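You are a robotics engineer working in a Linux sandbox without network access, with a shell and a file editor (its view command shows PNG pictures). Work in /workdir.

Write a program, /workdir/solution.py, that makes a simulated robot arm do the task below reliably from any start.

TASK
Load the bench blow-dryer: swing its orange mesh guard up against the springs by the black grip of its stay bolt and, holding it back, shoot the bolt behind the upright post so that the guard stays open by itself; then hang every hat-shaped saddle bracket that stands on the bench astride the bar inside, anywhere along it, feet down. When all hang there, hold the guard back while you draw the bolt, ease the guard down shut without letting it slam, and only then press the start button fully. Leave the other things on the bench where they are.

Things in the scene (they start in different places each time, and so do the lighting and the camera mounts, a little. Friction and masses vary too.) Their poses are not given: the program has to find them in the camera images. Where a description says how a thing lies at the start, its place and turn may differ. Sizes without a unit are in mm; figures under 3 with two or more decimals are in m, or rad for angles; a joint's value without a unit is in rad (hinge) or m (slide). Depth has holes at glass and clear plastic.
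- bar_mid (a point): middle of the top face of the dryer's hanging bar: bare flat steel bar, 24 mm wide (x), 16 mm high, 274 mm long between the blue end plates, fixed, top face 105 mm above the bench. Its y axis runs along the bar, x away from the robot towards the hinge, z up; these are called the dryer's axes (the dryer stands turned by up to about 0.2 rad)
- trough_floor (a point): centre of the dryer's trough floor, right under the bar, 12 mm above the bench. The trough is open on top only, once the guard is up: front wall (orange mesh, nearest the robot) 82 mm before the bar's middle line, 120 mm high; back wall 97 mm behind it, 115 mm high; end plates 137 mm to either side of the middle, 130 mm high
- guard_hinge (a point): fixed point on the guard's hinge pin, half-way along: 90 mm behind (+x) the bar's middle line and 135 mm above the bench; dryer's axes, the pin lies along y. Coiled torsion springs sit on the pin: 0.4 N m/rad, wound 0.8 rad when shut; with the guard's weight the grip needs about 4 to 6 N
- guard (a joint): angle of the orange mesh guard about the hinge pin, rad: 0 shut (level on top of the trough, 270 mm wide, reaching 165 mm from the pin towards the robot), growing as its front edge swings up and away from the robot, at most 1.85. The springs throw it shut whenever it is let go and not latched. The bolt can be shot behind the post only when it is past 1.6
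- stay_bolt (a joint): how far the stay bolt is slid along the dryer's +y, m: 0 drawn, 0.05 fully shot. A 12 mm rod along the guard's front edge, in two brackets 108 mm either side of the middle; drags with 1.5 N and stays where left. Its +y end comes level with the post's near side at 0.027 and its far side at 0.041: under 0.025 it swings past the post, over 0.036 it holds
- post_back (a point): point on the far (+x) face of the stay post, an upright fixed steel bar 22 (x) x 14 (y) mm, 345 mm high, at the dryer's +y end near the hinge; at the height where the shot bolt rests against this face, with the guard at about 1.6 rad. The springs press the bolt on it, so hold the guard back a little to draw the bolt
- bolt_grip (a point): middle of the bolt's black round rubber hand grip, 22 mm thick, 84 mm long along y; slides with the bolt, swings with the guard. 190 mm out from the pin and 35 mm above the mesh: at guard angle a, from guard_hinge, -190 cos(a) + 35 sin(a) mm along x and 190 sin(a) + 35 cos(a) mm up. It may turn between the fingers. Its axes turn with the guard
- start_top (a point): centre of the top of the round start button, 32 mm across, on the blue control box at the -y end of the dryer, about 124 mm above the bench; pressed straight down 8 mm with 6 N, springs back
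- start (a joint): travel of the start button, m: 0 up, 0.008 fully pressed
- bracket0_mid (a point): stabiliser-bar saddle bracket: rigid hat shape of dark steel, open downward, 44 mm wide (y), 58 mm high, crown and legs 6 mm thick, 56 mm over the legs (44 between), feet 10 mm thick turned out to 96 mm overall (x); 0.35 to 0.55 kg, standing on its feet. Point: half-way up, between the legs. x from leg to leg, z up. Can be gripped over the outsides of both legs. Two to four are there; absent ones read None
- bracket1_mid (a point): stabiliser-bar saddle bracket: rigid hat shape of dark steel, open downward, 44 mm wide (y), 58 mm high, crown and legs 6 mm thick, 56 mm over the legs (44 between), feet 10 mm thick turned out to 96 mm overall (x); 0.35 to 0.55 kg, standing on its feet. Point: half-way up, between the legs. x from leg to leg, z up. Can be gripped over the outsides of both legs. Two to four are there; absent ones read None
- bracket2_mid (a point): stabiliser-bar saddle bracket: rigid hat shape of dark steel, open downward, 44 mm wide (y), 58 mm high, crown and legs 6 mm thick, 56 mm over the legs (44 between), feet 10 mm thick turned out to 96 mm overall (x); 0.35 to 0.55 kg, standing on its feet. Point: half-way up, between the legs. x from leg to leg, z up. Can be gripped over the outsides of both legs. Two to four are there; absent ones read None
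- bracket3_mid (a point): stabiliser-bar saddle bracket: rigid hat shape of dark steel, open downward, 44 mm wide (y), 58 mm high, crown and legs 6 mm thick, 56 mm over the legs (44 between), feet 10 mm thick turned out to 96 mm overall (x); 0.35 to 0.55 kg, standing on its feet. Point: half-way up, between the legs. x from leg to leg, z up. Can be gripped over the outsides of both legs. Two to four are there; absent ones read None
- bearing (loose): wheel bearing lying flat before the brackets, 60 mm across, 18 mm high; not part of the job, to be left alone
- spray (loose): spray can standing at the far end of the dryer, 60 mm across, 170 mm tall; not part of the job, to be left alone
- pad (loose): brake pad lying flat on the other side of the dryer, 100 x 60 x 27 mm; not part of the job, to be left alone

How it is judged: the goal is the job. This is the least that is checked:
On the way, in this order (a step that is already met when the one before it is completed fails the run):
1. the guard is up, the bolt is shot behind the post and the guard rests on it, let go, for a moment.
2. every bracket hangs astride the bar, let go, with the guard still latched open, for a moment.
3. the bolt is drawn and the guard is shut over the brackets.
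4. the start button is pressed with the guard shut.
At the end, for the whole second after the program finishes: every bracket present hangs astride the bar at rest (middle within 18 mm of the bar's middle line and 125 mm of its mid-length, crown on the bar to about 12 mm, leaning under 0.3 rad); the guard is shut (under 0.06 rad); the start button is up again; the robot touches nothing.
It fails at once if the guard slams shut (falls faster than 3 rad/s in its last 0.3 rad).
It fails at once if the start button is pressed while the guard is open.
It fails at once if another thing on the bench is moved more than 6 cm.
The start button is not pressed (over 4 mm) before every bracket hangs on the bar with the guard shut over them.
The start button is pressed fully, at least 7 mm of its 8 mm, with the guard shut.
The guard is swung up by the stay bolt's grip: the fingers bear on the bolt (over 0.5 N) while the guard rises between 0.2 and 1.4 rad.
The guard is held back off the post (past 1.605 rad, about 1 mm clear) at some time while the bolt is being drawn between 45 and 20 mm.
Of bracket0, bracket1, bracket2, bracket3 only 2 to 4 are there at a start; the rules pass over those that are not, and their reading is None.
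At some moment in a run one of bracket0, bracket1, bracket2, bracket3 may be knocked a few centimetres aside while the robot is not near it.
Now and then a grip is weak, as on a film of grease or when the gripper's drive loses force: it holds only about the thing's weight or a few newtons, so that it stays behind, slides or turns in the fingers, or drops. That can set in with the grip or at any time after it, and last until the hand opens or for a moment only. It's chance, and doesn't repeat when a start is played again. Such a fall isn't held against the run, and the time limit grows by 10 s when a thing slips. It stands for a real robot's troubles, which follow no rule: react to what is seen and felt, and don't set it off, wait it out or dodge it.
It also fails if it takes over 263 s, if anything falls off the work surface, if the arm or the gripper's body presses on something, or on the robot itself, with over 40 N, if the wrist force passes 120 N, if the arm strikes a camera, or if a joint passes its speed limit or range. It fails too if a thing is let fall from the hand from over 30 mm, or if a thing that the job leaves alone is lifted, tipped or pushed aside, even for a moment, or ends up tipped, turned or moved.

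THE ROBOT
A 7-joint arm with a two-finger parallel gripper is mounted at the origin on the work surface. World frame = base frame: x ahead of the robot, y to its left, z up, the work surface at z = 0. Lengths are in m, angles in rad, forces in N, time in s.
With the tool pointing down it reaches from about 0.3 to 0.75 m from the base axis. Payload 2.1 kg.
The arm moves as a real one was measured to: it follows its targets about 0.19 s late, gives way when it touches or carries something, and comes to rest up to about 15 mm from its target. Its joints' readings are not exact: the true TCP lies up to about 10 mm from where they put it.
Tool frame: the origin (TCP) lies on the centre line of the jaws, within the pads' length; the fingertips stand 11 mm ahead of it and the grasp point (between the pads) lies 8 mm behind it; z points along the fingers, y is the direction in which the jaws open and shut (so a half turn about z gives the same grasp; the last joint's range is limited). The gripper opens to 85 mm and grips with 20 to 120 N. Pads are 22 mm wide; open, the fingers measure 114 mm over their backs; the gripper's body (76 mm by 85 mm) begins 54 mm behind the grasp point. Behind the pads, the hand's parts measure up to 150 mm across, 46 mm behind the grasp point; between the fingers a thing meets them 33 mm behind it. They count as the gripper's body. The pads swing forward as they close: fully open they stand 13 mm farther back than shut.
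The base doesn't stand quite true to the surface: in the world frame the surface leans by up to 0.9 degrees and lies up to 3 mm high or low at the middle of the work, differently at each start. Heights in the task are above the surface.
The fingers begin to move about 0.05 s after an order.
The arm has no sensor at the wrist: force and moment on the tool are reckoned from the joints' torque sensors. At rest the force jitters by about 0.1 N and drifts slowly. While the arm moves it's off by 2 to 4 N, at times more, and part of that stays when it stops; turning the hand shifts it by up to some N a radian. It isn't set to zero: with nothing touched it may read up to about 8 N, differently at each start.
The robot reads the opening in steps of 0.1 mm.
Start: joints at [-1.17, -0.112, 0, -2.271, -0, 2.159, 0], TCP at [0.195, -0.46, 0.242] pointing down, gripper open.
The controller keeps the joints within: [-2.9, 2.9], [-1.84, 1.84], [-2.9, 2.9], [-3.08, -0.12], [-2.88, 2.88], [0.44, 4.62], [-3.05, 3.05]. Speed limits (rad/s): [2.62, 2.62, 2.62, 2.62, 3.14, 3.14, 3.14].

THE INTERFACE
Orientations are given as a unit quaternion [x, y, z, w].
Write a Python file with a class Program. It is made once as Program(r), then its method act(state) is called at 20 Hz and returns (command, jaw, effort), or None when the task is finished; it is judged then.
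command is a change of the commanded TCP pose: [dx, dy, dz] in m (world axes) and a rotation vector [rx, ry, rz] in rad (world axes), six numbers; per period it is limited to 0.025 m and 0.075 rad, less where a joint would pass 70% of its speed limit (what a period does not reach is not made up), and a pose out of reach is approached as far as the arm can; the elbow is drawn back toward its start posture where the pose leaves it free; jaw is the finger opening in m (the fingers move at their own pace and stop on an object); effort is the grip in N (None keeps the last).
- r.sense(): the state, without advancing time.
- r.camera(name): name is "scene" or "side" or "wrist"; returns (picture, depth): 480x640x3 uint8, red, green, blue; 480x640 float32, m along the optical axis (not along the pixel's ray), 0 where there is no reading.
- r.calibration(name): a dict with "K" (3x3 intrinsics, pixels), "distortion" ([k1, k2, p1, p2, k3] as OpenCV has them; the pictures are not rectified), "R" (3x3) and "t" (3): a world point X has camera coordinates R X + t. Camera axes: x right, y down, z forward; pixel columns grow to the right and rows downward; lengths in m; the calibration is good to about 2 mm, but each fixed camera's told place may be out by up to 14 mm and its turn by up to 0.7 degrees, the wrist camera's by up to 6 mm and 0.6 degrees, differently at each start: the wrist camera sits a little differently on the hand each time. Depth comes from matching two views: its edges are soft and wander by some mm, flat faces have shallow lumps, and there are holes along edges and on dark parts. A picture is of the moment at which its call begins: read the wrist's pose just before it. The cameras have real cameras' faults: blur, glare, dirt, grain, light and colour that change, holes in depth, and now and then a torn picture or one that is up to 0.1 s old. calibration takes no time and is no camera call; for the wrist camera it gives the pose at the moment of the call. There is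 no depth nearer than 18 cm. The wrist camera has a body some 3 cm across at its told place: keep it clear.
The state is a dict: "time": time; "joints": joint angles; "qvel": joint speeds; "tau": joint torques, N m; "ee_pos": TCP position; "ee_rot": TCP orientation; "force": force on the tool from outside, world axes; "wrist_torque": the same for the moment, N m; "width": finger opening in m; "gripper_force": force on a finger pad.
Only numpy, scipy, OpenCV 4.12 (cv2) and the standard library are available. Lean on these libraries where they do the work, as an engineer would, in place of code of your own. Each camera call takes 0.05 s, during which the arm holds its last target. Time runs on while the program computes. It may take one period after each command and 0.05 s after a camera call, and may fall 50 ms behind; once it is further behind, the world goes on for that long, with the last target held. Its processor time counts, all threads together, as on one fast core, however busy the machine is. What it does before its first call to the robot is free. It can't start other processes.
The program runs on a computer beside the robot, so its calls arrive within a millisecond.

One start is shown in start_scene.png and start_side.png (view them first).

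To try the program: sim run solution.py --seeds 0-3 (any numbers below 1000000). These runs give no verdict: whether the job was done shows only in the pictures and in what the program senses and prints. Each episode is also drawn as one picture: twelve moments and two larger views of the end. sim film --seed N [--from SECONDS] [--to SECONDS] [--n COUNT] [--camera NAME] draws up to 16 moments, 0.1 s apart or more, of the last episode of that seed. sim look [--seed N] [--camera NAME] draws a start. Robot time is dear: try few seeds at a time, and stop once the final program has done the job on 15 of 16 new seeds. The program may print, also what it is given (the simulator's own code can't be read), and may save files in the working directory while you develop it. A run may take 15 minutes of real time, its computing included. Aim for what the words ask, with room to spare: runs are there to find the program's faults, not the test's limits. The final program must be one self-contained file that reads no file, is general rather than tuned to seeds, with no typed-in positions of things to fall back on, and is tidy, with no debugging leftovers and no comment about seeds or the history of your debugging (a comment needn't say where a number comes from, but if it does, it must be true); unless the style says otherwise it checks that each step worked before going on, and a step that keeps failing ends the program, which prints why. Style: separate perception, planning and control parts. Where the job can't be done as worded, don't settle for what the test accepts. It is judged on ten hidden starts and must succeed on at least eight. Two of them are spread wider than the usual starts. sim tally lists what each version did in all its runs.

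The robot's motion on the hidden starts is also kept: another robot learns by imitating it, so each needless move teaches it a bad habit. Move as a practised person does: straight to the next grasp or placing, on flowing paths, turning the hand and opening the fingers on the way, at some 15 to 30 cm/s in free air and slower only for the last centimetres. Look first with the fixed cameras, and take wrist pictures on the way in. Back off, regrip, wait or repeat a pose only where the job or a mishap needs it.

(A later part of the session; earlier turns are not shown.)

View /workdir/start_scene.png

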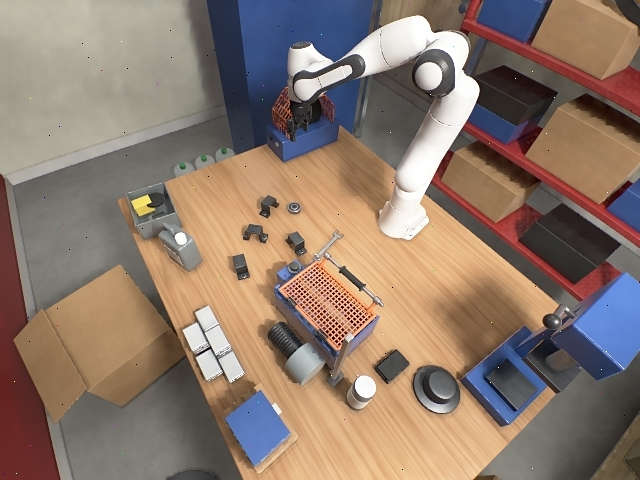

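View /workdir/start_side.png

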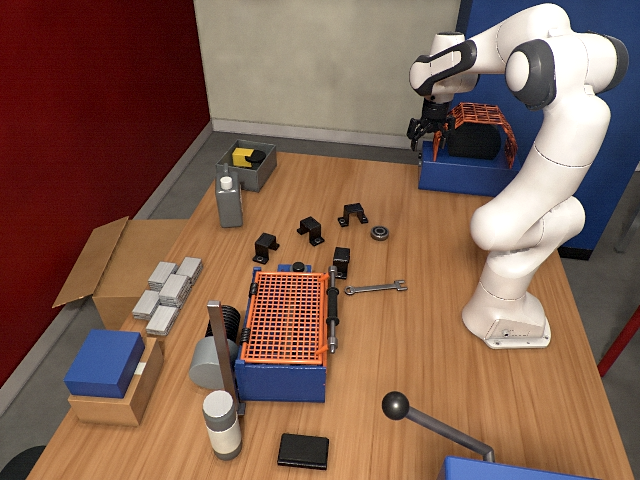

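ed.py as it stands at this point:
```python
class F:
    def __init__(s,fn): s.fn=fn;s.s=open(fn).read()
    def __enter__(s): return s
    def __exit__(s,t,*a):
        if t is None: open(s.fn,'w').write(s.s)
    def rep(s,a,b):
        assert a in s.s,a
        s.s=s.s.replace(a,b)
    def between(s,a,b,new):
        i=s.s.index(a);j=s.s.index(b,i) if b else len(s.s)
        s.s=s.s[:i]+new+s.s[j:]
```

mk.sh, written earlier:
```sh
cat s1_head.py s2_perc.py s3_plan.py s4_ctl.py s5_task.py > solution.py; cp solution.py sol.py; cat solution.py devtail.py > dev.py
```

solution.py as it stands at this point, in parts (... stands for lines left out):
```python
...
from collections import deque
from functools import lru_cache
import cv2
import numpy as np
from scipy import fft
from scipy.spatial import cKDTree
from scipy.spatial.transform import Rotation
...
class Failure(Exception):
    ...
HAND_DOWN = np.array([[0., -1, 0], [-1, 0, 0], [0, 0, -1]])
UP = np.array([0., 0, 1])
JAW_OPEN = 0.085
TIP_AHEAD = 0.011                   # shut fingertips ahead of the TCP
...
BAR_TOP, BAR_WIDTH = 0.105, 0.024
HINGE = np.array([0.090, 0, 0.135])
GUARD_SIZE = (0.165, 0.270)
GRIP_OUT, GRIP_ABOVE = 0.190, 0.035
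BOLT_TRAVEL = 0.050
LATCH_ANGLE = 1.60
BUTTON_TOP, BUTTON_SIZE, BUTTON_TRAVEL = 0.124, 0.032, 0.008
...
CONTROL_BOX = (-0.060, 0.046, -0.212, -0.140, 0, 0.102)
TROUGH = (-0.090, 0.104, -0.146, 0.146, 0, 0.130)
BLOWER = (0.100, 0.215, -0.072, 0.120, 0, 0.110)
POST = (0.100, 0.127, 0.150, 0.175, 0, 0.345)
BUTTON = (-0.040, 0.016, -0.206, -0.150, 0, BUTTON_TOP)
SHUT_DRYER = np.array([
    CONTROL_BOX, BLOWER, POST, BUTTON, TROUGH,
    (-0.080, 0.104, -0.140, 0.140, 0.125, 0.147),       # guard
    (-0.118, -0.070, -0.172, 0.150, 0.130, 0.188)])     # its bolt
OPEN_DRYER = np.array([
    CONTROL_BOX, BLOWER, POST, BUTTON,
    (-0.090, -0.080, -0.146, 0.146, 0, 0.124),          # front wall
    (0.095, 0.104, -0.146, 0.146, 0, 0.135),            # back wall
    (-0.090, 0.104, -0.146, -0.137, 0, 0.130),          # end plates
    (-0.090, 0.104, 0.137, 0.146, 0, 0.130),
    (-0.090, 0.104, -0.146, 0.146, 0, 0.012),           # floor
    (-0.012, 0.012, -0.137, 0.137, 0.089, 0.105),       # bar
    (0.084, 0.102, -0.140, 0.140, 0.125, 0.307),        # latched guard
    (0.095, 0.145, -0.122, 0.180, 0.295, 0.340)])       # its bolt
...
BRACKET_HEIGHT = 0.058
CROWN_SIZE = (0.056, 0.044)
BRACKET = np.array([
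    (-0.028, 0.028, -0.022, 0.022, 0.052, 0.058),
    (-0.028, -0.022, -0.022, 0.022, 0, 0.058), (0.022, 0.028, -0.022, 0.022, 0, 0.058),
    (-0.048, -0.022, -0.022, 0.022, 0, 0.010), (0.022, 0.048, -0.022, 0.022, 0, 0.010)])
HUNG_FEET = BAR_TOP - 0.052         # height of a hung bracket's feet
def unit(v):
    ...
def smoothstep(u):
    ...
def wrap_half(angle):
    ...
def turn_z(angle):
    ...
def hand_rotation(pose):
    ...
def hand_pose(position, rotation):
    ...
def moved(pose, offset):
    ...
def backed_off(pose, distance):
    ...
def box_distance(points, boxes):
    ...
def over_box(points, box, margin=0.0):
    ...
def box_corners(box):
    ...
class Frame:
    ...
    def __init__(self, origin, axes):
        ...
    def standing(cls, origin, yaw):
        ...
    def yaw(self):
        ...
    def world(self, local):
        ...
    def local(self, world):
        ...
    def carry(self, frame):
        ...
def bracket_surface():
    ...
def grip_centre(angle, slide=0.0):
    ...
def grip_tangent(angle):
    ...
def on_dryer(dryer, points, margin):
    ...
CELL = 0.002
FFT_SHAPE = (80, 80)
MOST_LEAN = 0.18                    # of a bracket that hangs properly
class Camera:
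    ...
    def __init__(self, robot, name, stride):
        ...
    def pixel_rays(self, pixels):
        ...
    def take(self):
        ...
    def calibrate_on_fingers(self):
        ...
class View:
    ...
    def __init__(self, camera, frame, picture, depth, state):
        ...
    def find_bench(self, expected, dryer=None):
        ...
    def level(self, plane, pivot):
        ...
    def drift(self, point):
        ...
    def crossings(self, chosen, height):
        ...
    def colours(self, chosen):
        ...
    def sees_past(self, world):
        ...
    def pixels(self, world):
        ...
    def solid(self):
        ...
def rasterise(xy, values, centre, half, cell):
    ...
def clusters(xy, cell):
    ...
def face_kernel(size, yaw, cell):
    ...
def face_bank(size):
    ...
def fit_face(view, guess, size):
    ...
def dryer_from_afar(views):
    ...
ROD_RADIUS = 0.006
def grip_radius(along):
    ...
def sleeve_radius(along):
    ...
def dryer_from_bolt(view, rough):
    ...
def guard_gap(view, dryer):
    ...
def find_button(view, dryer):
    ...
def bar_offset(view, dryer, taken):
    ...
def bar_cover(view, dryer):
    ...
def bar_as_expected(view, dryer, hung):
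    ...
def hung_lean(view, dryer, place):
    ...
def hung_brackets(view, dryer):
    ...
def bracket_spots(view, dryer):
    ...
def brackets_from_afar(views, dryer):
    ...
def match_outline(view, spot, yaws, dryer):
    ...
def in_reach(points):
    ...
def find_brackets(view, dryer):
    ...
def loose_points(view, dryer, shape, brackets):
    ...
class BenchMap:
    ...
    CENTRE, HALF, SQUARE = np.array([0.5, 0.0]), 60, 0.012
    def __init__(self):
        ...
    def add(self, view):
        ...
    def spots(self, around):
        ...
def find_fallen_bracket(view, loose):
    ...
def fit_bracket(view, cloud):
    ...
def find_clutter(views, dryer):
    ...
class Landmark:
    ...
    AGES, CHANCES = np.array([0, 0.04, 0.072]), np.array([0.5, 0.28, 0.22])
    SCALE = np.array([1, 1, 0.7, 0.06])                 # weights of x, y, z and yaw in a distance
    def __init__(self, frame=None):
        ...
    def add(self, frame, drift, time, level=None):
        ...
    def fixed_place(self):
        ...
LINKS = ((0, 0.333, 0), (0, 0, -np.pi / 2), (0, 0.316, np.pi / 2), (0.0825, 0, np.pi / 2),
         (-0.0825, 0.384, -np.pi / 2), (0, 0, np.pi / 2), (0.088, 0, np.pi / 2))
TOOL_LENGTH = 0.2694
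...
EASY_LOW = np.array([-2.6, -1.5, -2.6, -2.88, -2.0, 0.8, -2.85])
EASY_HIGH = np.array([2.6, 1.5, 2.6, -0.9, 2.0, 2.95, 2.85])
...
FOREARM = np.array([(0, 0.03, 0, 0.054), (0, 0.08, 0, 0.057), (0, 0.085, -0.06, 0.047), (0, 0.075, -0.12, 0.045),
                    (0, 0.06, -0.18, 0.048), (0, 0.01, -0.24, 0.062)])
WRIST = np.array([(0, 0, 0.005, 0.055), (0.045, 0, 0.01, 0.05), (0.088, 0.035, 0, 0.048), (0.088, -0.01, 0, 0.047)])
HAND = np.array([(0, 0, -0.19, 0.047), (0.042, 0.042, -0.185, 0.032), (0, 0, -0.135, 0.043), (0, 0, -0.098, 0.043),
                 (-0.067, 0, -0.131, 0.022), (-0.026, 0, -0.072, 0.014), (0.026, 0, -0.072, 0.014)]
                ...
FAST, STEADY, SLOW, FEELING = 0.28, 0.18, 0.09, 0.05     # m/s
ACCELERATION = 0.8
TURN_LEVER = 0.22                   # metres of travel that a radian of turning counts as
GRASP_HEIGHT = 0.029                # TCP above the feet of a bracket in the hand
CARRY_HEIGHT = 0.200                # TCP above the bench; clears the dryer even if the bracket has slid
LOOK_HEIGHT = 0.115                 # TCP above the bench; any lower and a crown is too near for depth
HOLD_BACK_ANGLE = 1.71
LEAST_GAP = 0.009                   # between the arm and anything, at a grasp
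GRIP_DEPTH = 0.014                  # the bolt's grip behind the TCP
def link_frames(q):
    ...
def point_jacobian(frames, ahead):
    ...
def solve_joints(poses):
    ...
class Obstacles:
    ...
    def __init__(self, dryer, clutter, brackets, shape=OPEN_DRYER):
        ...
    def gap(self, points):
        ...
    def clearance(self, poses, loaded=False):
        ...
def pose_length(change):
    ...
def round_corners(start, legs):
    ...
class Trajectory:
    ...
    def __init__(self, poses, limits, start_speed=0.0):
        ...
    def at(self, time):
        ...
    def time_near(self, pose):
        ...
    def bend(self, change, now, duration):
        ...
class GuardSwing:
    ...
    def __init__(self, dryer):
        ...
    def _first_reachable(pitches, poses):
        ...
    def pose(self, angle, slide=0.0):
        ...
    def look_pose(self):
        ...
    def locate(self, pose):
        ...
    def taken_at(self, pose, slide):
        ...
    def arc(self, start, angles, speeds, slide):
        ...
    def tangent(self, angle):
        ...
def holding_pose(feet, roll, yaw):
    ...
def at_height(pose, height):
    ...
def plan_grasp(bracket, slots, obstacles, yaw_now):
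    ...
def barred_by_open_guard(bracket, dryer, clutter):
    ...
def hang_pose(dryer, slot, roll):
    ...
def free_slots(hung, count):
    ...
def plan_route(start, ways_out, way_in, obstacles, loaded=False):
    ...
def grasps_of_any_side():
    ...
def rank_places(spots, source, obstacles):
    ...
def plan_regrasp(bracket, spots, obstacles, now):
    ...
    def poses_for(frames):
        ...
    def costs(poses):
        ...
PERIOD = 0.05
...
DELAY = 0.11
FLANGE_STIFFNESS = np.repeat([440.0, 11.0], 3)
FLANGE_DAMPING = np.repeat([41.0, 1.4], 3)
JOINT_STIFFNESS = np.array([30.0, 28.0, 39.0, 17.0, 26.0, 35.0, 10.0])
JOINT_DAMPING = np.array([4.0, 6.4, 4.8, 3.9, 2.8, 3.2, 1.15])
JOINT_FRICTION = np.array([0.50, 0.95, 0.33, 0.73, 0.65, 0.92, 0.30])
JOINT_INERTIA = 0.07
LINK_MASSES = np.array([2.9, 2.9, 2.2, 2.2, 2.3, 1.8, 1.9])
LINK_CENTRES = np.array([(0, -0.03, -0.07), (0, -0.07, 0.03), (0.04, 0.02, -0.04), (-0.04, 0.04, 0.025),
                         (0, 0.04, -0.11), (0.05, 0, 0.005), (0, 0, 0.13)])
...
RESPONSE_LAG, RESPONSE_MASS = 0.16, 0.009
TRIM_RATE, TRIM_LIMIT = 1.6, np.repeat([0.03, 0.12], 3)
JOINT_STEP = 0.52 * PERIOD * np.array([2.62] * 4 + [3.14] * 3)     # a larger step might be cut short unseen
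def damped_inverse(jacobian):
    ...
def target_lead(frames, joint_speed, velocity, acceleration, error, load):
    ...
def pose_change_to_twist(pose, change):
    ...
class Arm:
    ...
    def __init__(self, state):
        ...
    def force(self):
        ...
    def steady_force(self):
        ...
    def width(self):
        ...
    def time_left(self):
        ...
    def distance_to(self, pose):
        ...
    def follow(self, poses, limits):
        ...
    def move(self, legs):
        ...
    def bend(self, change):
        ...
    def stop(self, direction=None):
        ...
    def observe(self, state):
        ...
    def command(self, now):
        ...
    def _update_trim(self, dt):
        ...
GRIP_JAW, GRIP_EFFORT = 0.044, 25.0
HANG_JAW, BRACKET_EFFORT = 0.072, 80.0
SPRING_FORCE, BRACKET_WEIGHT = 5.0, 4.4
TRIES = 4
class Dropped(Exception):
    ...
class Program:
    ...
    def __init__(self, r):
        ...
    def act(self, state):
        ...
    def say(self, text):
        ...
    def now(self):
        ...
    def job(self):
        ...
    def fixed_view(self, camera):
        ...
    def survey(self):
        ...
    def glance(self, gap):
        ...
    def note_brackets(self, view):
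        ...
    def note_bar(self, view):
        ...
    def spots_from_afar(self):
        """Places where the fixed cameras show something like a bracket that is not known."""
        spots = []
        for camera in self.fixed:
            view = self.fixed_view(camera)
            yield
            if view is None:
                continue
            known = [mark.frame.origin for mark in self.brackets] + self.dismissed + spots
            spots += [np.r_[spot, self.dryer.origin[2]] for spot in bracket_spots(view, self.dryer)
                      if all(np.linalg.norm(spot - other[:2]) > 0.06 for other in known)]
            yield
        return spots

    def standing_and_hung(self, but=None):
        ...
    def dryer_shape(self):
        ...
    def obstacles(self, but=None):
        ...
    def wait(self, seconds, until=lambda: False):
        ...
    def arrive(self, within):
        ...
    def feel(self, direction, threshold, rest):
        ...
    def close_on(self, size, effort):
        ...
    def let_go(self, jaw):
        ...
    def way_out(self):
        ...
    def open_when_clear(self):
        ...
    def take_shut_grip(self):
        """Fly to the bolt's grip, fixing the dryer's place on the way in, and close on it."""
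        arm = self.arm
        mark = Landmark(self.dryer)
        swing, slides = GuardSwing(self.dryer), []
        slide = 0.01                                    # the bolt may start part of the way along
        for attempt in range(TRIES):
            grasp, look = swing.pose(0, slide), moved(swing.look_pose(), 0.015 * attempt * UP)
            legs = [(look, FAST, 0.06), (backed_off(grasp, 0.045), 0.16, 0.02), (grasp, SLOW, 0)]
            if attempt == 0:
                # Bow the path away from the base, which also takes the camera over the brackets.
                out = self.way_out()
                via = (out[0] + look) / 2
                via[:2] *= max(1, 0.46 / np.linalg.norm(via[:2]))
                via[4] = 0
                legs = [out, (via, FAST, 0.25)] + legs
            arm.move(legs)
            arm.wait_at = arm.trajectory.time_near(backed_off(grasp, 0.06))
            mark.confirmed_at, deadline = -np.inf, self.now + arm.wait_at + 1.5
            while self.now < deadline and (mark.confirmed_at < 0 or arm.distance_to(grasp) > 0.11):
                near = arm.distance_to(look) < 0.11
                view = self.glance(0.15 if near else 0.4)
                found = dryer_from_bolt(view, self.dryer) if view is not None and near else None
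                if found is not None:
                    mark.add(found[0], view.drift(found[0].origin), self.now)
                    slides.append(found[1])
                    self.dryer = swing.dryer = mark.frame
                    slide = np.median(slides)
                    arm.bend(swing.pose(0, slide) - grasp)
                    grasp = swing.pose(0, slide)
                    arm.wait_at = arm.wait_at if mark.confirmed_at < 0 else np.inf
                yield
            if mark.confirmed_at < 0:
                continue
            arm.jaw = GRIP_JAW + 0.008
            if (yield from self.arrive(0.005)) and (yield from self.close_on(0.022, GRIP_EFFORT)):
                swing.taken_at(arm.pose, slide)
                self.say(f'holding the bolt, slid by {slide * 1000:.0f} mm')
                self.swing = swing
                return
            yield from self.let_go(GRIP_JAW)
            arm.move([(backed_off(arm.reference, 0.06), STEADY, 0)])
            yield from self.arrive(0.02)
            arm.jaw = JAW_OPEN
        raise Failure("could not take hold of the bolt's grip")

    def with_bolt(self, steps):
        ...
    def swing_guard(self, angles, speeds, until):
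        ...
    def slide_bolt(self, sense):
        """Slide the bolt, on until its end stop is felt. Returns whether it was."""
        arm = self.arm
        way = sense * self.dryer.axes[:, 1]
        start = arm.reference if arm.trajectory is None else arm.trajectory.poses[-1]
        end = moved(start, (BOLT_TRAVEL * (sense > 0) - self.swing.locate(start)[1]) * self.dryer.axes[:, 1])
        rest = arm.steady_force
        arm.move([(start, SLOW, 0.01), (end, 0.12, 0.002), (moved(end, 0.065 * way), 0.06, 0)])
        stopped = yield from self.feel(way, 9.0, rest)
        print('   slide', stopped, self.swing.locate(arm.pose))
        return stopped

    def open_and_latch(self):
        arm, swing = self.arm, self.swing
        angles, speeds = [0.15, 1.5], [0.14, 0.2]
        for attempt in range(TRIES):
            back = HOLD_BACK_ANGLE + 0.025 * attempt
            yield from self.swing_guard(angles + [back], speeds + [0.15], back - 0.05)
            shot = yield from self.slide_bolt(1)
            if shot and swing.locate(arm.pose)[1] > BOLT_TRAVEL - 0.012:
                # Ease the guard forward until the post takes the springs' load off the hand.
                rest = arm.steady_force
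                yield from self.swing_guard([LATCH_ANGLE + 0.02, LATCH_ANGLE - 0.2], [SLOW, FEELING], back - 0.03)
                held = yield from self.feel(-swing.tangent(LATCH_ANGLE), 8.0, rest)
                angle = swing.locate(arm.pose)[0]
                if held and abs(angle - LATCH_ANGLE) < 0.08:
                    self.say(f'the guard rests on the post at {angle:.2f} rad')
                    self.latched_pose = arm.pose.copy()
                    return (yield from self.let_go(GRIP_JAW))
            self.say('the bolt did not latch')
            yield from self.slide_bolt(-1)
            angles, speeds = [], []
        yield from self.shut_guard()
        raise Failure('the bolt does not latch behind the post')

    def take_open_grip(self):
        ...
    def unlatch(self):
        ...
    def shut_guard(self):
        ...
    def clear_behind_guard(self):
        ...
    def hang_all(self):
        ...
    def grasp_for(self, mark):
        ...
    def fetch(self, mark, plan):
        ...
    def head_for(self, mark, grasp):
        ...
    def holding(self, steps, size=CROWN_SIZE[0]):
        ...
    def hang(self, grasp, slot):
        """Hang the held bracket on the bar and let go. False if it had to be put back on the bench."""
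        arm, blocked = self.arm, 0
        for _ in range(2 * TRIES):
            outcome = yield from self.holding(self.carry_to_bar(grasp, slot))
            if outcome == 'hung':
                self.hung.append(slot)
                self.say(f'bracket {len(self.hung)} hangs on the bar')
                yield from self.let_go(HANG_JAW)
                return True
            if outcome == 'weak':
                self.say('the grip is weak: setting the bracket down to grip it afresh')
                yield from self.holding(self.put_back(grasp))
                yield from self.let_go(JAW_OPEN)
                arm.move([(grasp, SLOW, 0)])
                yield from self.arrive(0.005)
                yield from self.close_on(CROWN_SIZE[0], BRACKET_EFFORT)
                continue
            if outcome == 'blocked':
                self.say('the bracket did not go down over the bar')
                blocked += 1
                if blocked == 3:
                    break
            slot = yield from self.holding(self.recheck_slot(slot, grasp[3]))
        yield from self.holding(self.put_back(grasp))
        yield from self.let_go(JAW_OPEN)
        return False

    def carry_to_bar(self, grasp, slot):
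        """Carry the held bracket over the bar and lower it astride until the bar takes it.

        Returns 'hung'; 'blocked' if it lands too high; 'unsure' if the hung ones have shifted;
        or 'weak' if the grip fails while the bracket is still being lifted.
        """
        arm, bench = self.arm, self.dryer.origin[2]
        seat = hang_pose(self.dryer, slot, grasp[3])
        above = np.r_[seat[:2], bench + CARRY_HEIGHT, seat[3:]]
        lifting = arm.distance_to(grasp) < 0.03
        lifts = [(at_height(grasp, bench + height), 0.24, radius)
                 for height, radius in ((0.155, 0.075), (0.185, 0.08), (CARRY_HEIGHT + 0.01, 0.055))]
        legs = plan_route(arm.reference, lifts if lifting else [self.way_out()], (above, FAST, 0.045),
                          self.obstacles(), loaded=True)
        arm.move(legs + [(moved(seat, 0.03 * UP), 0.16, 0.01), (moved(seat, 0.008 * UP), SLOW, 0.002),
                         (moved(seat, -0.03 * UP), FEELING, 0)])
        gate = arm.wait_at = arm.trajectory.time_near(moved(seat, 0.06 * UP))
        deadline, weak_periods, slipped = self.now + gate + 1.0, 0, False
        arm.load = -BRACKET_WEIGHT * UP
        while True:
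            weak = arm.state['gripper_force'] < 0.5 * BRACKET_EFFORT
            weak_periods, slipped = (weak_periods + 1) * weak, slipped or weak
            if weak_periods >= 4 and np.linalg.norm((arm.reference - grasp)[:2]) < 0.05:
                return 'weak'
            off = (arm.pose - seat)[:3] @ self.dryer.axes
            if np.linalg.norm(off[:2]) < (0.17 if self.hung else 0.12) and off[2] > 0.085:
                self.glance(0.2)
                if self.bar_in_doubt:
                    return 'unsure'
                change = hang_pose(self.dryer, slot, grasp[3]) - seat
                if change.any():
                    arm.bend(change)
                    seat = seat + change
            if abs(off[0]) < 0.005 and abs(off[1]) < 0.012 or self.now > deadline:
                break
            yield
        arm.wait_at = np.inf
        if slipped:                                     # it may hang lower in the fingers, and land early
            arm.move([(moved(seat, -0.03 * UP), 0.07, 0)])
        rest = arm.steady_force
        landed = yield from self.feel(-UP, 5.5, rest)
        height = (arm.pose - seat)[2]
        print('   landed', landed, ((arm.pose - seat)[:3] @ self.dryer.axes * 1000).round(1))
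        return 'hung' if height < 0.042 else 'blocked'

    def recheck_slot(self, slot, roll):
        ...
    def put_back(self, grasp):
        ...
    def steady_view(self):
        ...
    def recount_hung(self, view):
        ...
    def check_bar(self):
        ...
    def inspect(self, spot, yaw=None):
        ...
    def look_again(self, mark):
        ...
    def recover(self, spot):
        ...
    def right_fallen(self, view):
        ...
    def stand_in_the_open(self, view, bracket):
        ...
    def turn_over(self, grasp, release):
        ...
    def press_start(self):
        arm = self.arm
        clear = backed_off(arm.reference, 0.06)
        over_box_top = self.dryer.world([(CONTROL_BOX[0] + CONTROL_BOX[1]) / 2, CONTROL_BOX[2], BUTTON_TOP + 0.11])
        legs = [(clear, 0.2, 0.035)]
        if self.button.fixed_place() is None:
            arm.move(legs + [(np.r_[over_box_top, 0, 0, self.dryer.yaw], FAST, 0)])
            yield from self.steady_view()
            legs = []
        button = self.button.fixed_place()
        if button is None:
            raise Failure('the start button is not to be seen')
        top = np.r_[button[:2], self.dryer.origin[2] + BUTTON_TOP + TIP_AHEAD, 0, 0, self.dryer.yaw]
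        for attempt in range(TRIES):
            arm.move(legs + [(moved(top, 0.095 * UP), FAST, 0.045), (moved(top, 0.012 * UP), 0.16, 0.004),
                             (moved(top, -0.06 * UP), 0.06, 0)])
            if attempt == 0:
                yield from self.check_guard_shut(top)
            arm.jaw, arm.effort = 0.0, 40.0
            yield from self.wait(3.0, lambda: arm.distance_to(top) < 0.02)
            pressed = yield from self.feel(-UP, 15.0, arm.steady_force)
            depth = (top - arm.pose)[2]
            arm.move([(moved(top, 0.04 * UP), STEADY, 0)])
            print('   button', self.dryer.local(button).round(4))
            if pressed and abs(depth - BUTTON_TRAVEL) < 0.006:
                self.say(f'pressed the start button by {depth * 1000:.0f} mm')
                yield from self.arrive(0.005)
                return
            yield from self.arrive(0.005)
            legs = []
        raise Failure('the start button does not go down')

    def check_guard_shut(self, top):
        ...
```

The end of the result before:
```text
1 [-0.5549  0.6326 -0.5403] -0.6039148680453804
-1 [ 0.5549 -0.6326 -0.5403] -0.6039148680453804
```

```bash
cd /workdir && cat > mkh.sh <<'E'
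(cat dev.py; echo "SG=0.95;HOOKS=$2"; cat hooks.py) > $1
E
sh mkh.sh h1.py "{1:'tip'}"; sh mkh.sh h2.py "{1:'drop1.5',3:'drop2.2'}";  sh mkh.sh h3.py "{1:'drop1.9',3:'drop1.2'}"
(sim run h1.py --seeds 120 > o1.txt &  sim run h2.py --seeds 118 > o2.txt &  sim run h3.py --seeds 107 > o3.txt; wait); cat o1.txt o2.txt o3.txt | grep -vE "slide True|gaps|  button"
```

```text
seed 120: ran (53.03 s, 0.68 s of it while the program computed)
  peaks (forces smoothed over 0.04 s; joint_speed as a share of its limit): {'wrist_N': 23.36, 'joint_speed': 0.69}
  printed:
    log 38
      0.1 s  found the dryer and 2 brackets
      4.5 s  holding the bolt, slid by 19 mm
      8.5 s  the guard rests on the post at 1.58 rad
       grasp [-0.163 -0.405  0.03 ] [0.   0.   0.39] -0.098
     12.7 s  HOOK tip
     18.3 s  the bracket slid out of the fingers
     19.3 s  a bracket lies 1.6 rad off upright
       regrasp [-0.162 -0.423  0.024] [[0.93, -0.01, -0.36], [0.36, 0.0, 0.93], [-0.01, -1.0, 0.01]] [array([ 0.366, -0.248,  0.025, -0.517,  0.006,  0.372]), np.float64(0.056), array([ 0.366, -0.249,  0.035,  1.047,  0.   ,  0.524])]
       grasp [-0.166 -0.394  0.031] [0.   0.   0.48] -0.098
       landed True [ 3.2  1.2 -4.7]
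     32.7 s  bracket 1 hangs on the bar
       grasp [ 0.034 -0.462  0.031] [0.   0.   1.34] -0.022999999999999937
       landed True [ 3.6  2.3 -3.3]
     40.4 s  bracket 2 hangs on the bar
     45.3 s  the bolt is drawn
     48.2 s  the guard is down at -0.01 rad
     50.9 s  pressed the start button by 7 mm
     51.7 s  done, with 2 brackets hung
seed 120 drawn, picture: /workdir/pics/film_74_120.png
1 run
seed 118: ran (54.2 s, 0.65 s of it while the program computed)
  peaks (forces smoothed over 0.04 s; joint_speed as a share of its limit): {'wrist_N': 20.63, 'joint_speed': 0.67}
  printed:
    log 40
      0.1 s  found the dryer and 2 brackets
      4.5 s  holding the bolt, slid by 18 mm
      8.6 s  the guard rests on the post at 1.58 rad
       grasp [ 0.071 -0.352  0.025] [0.   0.   1.01] -0.098
     12.6 s  HOOK drop1.5
     14.7 s  the bracket slid out of the fingers
       recount [] [] []
     18.1 s  a bracket lies 1.6 rad off upright
       regrasp [ 0.028 -0.303  0.021] [[0.61, 0.0, 0.79], [0.79, -0.01, -0.61], [0.01, 1.0, -0.01]] [array([ 0.548, -0.189,  0.026,  0.529, -0.007,  0.915]), np.float64(0.056), array([ 0.548, -0.188,  0.035, -1.047,  0.   ,  2.094])]
       grasp [ 0.06  -0.325  0.028] [0.   0.   2.05] -0.098
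       landed True [ 3.2  2.1 -2.8]
     33.5 s  bracket 1 hangs on the bar
       grasp [-0.001 -0.573  0.028] [ 0.    0.   -0.11] -0.022999999999999937
     37.9 s  HOOK drop2.2
     40.7 s  the bracket slid out of the fingers
     42.2 s  the brackets on the bar are not as they were left
       recount [-0.102 -0.058] [-0.102 -0.058] []
     42.4 s  it hangs on the bar
     46.5 s  the bolt is drawn
     49.4 s  the guard is down at -0.02 rad
     52.1 s  pressed the start button by 13 mm
     52.9 s  done, with 2 brackets hung
seed 118 drawn, picture: /workdir/pics/film_75_118.png
1 run
seed 107: ran (34.48 s, 0.17 s of it while the program computed)
  peaks (forces smoothed over 0.04 s; joint_speed as a share of its limit): {'wrist_N': 30.73, 'joint_speed': 0.37}
  printed:
    log 39
      0.1 s  found the dryer and 2 brackets
      4.3 s  holding the bolt, slid by 8 mm
      8.3 s  the guard rests on the post at 1.58 rad
       grasp [ 0.012 -0.303  0.029] [ 0.    0.   -0.07] -0.098
     12.0 s  HOOK drop1.9
       landed True [ 7.9  0.3 27.8]
     14.4 s  bracket 1 hangs on the bar
       grasp [ 0.    -0.538  0.029] [0.   0.   0.73] -0.022999999999999937
       landed True [ 4.1  1.7 -3.9]
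     22.1 s  bracket 2 hangs on the bar
     27.0 s  the bolt is drawn
     29.8 s  the guard is down at -0.00 rad
     32.4 s  pressed the start button by 9 mm
     33.2 s  done, with 2 brackets hung
seed 107 drawn, picture: /workdir/pics/film_73_107.png
1 run
```

View /workdir/pics/film_75_118.png

```bash
cd /workdir && grep button o2.txt; python3 rl.py 39 12 24 | cut -c1-200
```

View /workdir/pics/b.png

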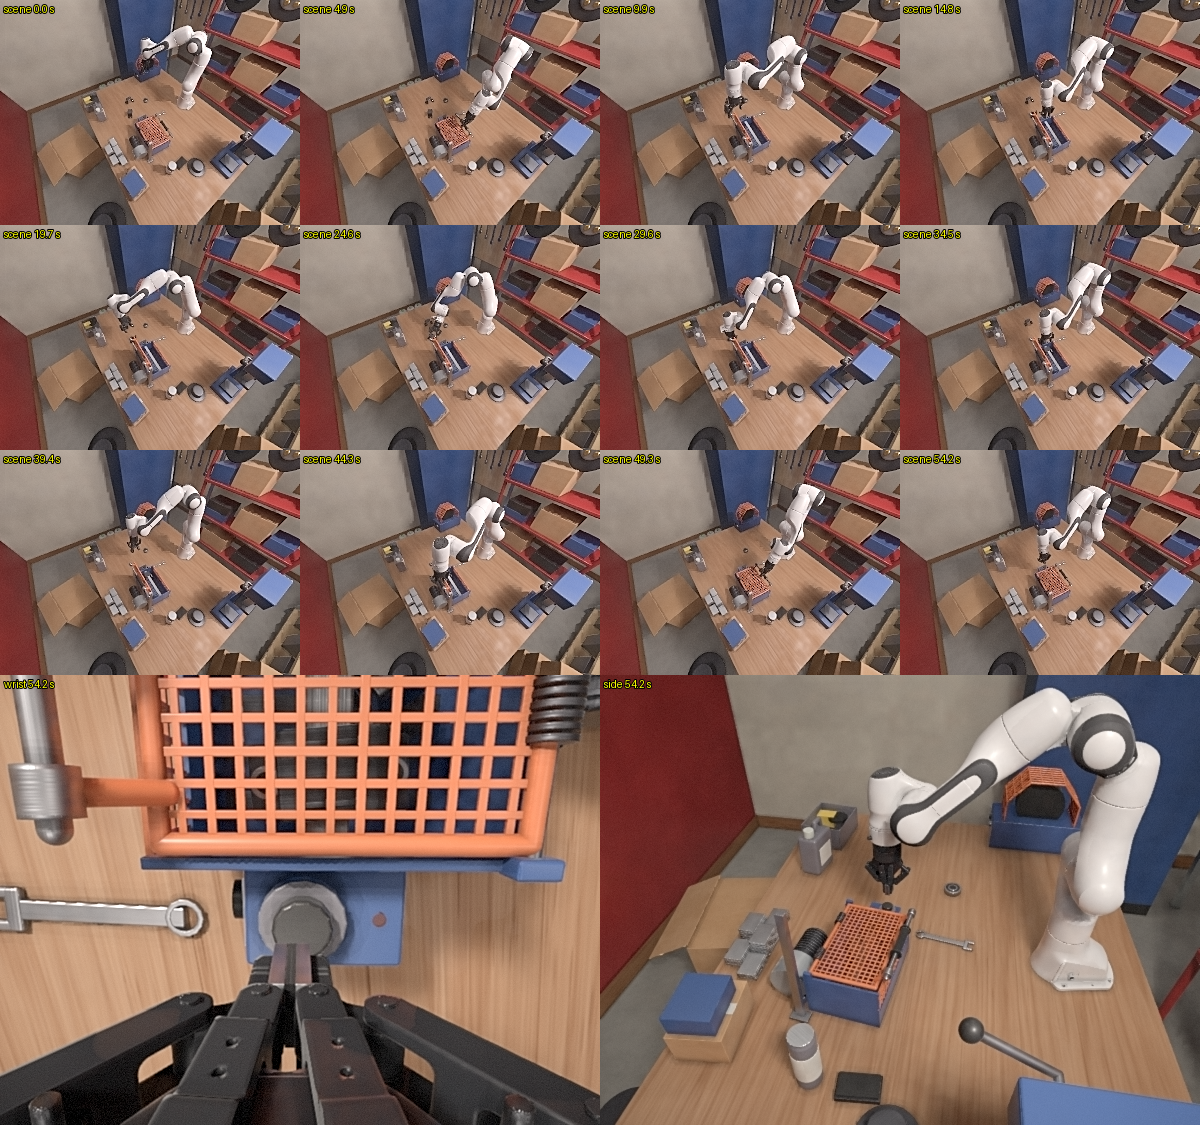

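```text
       button [-0.0104 -0.1771  0.1204]
     52.1 s  pressed the start button by 13 mm
13.28 [   9. -215.  199.] bolt None btn [ -14. -158.  129.] bar [-2.8  0.   5.2] [] []
13.47 [   5. -162.  203.] bolt None btn [ -11. -176.  124.] bar [ 0.3  0.  -0.1] [] []
13.68 [  -0. -119.  197.] bolt None btn None bar [ 0.5  0.  -0.4] [] []
15.32 [   1. -111.  170.] bolt None btn None bar None [] [-0.098]
15.68 [   2. -177.  202.] bolt None btn [ -11. -197.  126.] bar None [] [-0.117]
16.02 [   3. -273.  201.] bolt None btn [ -15. -200.  124.] bar None [] []
16.38 [   5. -368.  199.] bolt None btn None bar None [] []
16.57 [   6. -421.  197.] bolt None btn None bar None [array([   4., -550.,    1.,   77.])] []
16.77 [   8. -473.  195.] bolt None btn None bar None [array([   1., -543.,    2.,   72.])] []
16.98 [   6. -521.  180.] bolt None btn None bar None [array([  -2., -543.,   -2.,   75.])] []
17.12 [   2. -541.  156.] bolt None btn None bar None [array([  -4., -543.,  -10.,   73.])] []
20.38 [ -24. -184.  196.] bolt None btn [ -12. -177.  124.] bar None [] [-0.098]
20.57 [ -21. -134.  199.] bolt None btn None bar None [] [-0.1]
20.77 [-17. -82. 199.] bolt None btn None bar [ 3.   0.  -0.1] [] [-0.081]
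20.98 [ -8. -39. 192.] bolt None btn None bar [ 0.6  0.  -0.9] [] []
22.98 [ -0. -23. 171.] bolt None btn None bar None [] []
23.18 [ -1. -18. 222.] bolt None btn None bar [1.1 0.  0.3] [] [-0.022]
23.38 [ -1. -10. 273.] bolt None btn None bar None [] []
23.57 [  0.   0. 328.] bolt None btn None bar [1.  0.  1.3] [] [-0.022]
23.77 [ 13.  13. 373.] bolt None btn None bar None [] [-0.097 -0.022]
```

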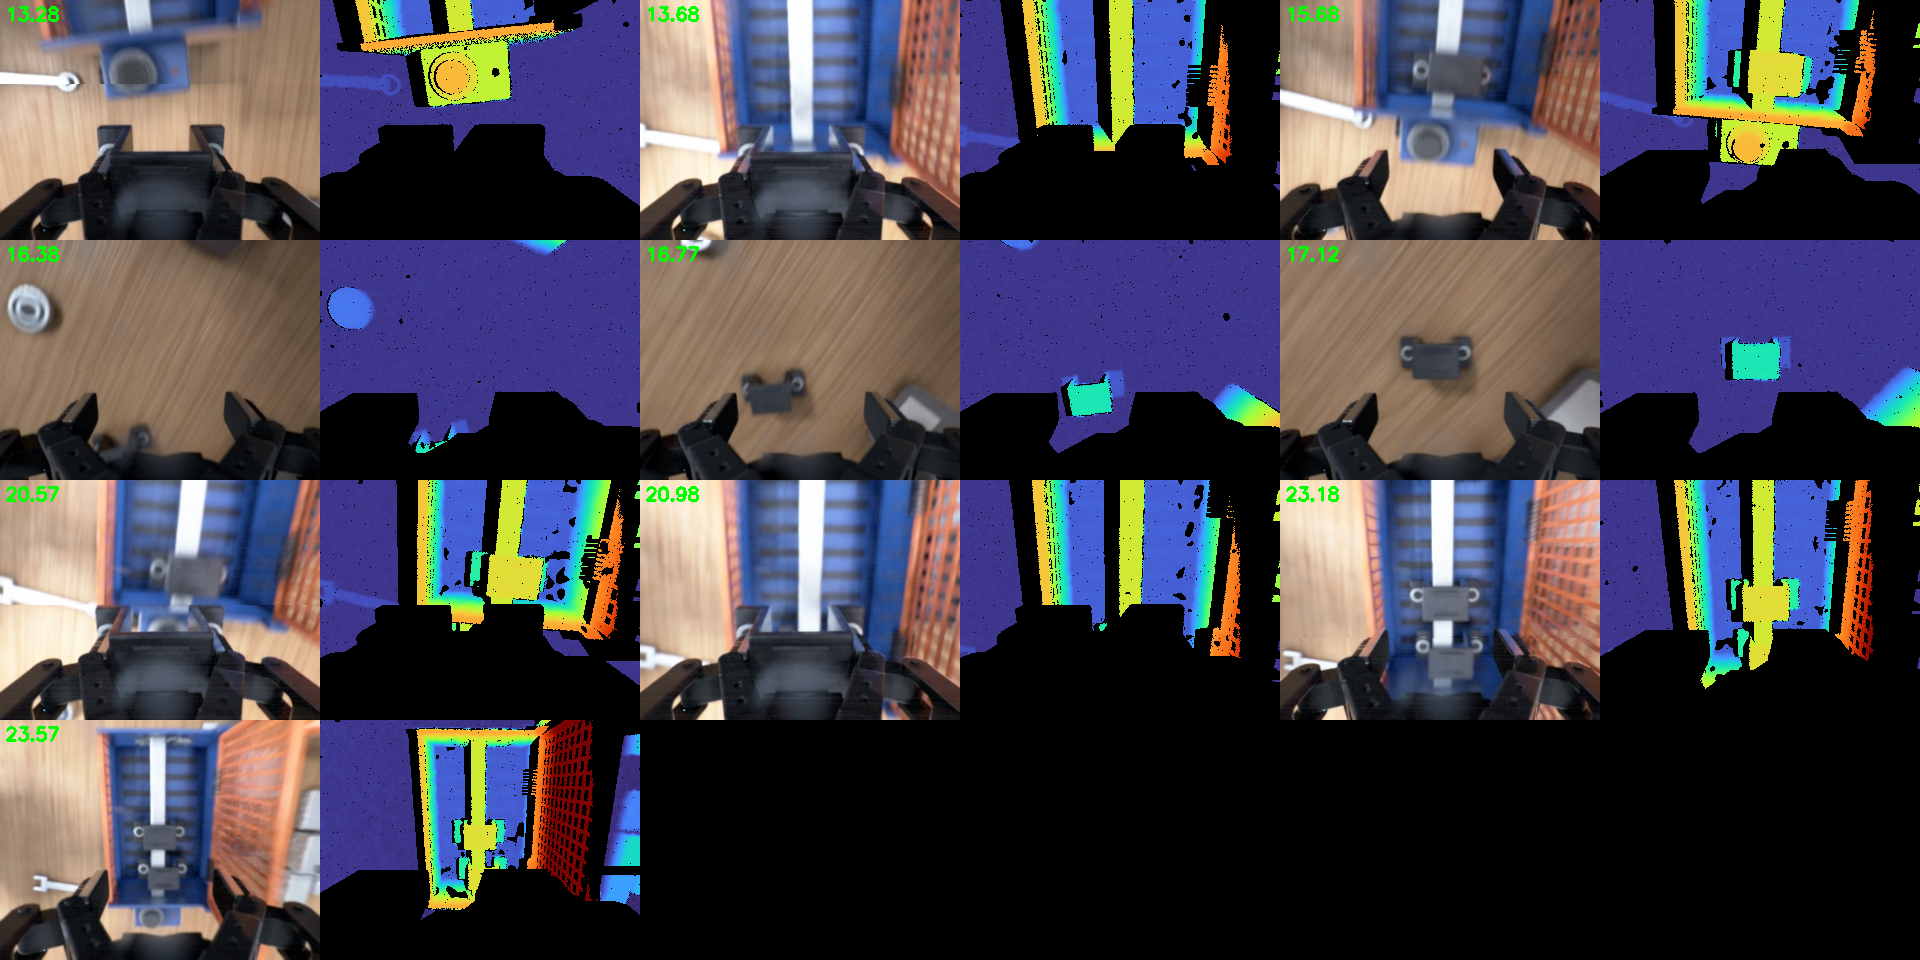

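```bash
cd /workdir && python3 - <<'E'
from ed import F
import re
with F('s5_task.py') as f:
    f.rep('''        stopped = yield from self.feel(way, 9.0, rest)
        print('   slide', stopped, self.swing.locate(arm.pose))
        return stopped
''','''        return (yield from self.feel(way, 9.0, rest))
''')
    f.rep('''        rest = arm.steady_force
        landed = yield from self.feel(-UP, 5.5, rest)
        height = (arm.pose - seat)[2]
''','''        yield from self.feel(-UP, 5.5, arm.steady_force)
''')
    f.rep("'hung' if height < 0.042","'hung' if (arm.pose - seat)[2] < 0.042")
    f.rep('''        top = np.r_[button[:2], self.dryer.origin[2] + BUTTON_TOP + TIP_AHEAD, 0, 0, self.dryer.yaw]
        for attempt in range(TRIES):''','''        level = (button[2] + self.dryer.origin[2] + BUTTON_TOP) / 2
        top = np.r_[button[:2], level + TIP_AHEAD, 0, 0, self.dryer.yaw]
        for attempt in range(TRIES):''')
    f.rep('''            if pressed and abs(depth - BUTTON_TRAVEL) < 0.006:
                self.say(f'pressed the start button by {depth * 1000:.0f} mm')
                yield from self.arrive(0.005)
                return
            yield from self.arrive(0.005)
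''','''            yield from self.arrive(0.005)
            if pressed and abs(depth - BUTTON_TRAVEL) < 0.007:
                return self.say(f'pressed the start button by about {depth * 1000:.0f} mm')
''')
    f.rep('''            spots += [np.r_[spot, self.dryer.origin[2]] for spot in bracket_spots(view, self.dryer)
                      if all(np.linalg.norm(spot - other[:2]) > 0.06 for other in known)]
''','''            seen = [np.r_[spot, self.dryer.origin[2]] for spot in bracket_spots(view, self.dryer)]
            spots += [spot for spot in seen if not on_dryer(self.dryer, spot, 0.028)
                      and all(np.linalg.norm(spot - other) > 0.06 for other in known)]
''')
s=open('s5_task.py').read()
s=re.sub(r"^ *print\('   .*\n","",s,flags=re.M);open('s5_task.py','w').write(s)
E
sh mk.sh; grep -n "print(" solution.py; awk 'length>120{print FILENAME":"FNR": "$0}' s[1-5]_*.py
python3 - <<'E'
import ast,re,collections
s=open('/workdir/solution.py').read();t=ast.parse(s)
names=set()
for n in ast.walk(t):
    if isinstance(n,(ast.FunctionDef,ast.ClassDef)):names.add(n.name)
    if isinstance(n,ast.Name) and isinstance(n.ctx,ast.Store):names.add(n.id)
    if isinstance(n,ast.Attribute) and isinstance(n.ctx,ast.Store):names.add(n.attr)
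    if isinstance(n,ast.arg):names.add(n.arg)
print([n for n in names if len(re.findall(r'\b'+n+r'\b',s))<2])
for f in ast.walk(t):
    if isinstance(f,ast.FunctionDef):
        st={n.id for n in ast.walk(f) if isinstance(n,ast.Name) and isinstance(n.ctx,ast.Store)}|{a.arg for a in f.args.args}
        ld={n.id for n in ast.walk(f) if isinstance(n,ast.Name) and isinstance(n.ctx,ast.Load)}
        if st-ld-{'_'}:print(f.name,st-ld)
E
```

```text
1379:        print(f'{self.now:5.1f} s  {text}')
s2_perc.py:367:                 and np.ptp(pts[group, :2], axis=0).max() < 0.15 and in_reach(middle) and dryer.local(middle)[1] < -0.06):
s2_perc.py:467:         ring = [around + radius * turn_z(angle)[:, 0] for radius in (0.1, 0.15, 0.2) for angle in np.arange(8) * np.pi / 4]
s2_perc.py:469:                 and room[tuple(np.int32((spot[:2] - self.CENTRE) / self.SQUARE + 0.5 + self.HALF).clip(0, 2 * self.HALF))] > 0.97]
s3_plan.py:240:     hang_costs = np.where(hang_gaps > 0.001, 100 * np.maximum(0.008 - hang_gaps, 0), np.inf) + 0.02 * np.arange(len(slots))
s3_plan.py:359:     costs = (100 * np.maximum(0.03 - from_above, 0) + 100 * np.maximum(0.03 - room, 0) + np.where(room > 0.008, 0, np.inf)
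s3_plan.py:362:     return [Frame.standing(origins[i], places[i].yaw + turn) for i in best for turn in (0, np.pi)], costs[best].repeat(2)
s4_ctl.py:139:         offset = self.trim + target_lead(frames, self.state['qvel'], pose_change_to_twist(self.wanted, self.wanted_velocity),
s4_ctl.py:145:         excess = max(1, np.linalg.norm(step) / 0.0245, np.linalg.norm(turn) / 0.074, np.abs(joint_step / JOINT_STEP).max())
s4_ctl.py:155:         free_error = moved(self.error, -self.contact * (self.contact @ self.error[:3])) * (not self.tethered and not self.held_up)
s5_task.py:604:         arm.move(legs + [(low, 0.22, 0.005), (moved(grasp, 0.01 * UP), 0.12, 0.004), (moved(grasp, -0.008 * UP), FEELING, 0)])
s5_task.py:626:         self.lost += [self.dryer.world([0, place, 0]) for place in unseen if place not in hidden][:count - len(self.hung)]
s5_task.py:701:                 spots = (yield from self.spots_from_afar()) + [self.dryer.world([0, y, 0]) for y in (-0.09, 0.05)] + [spot]
['act', 'Program']
```

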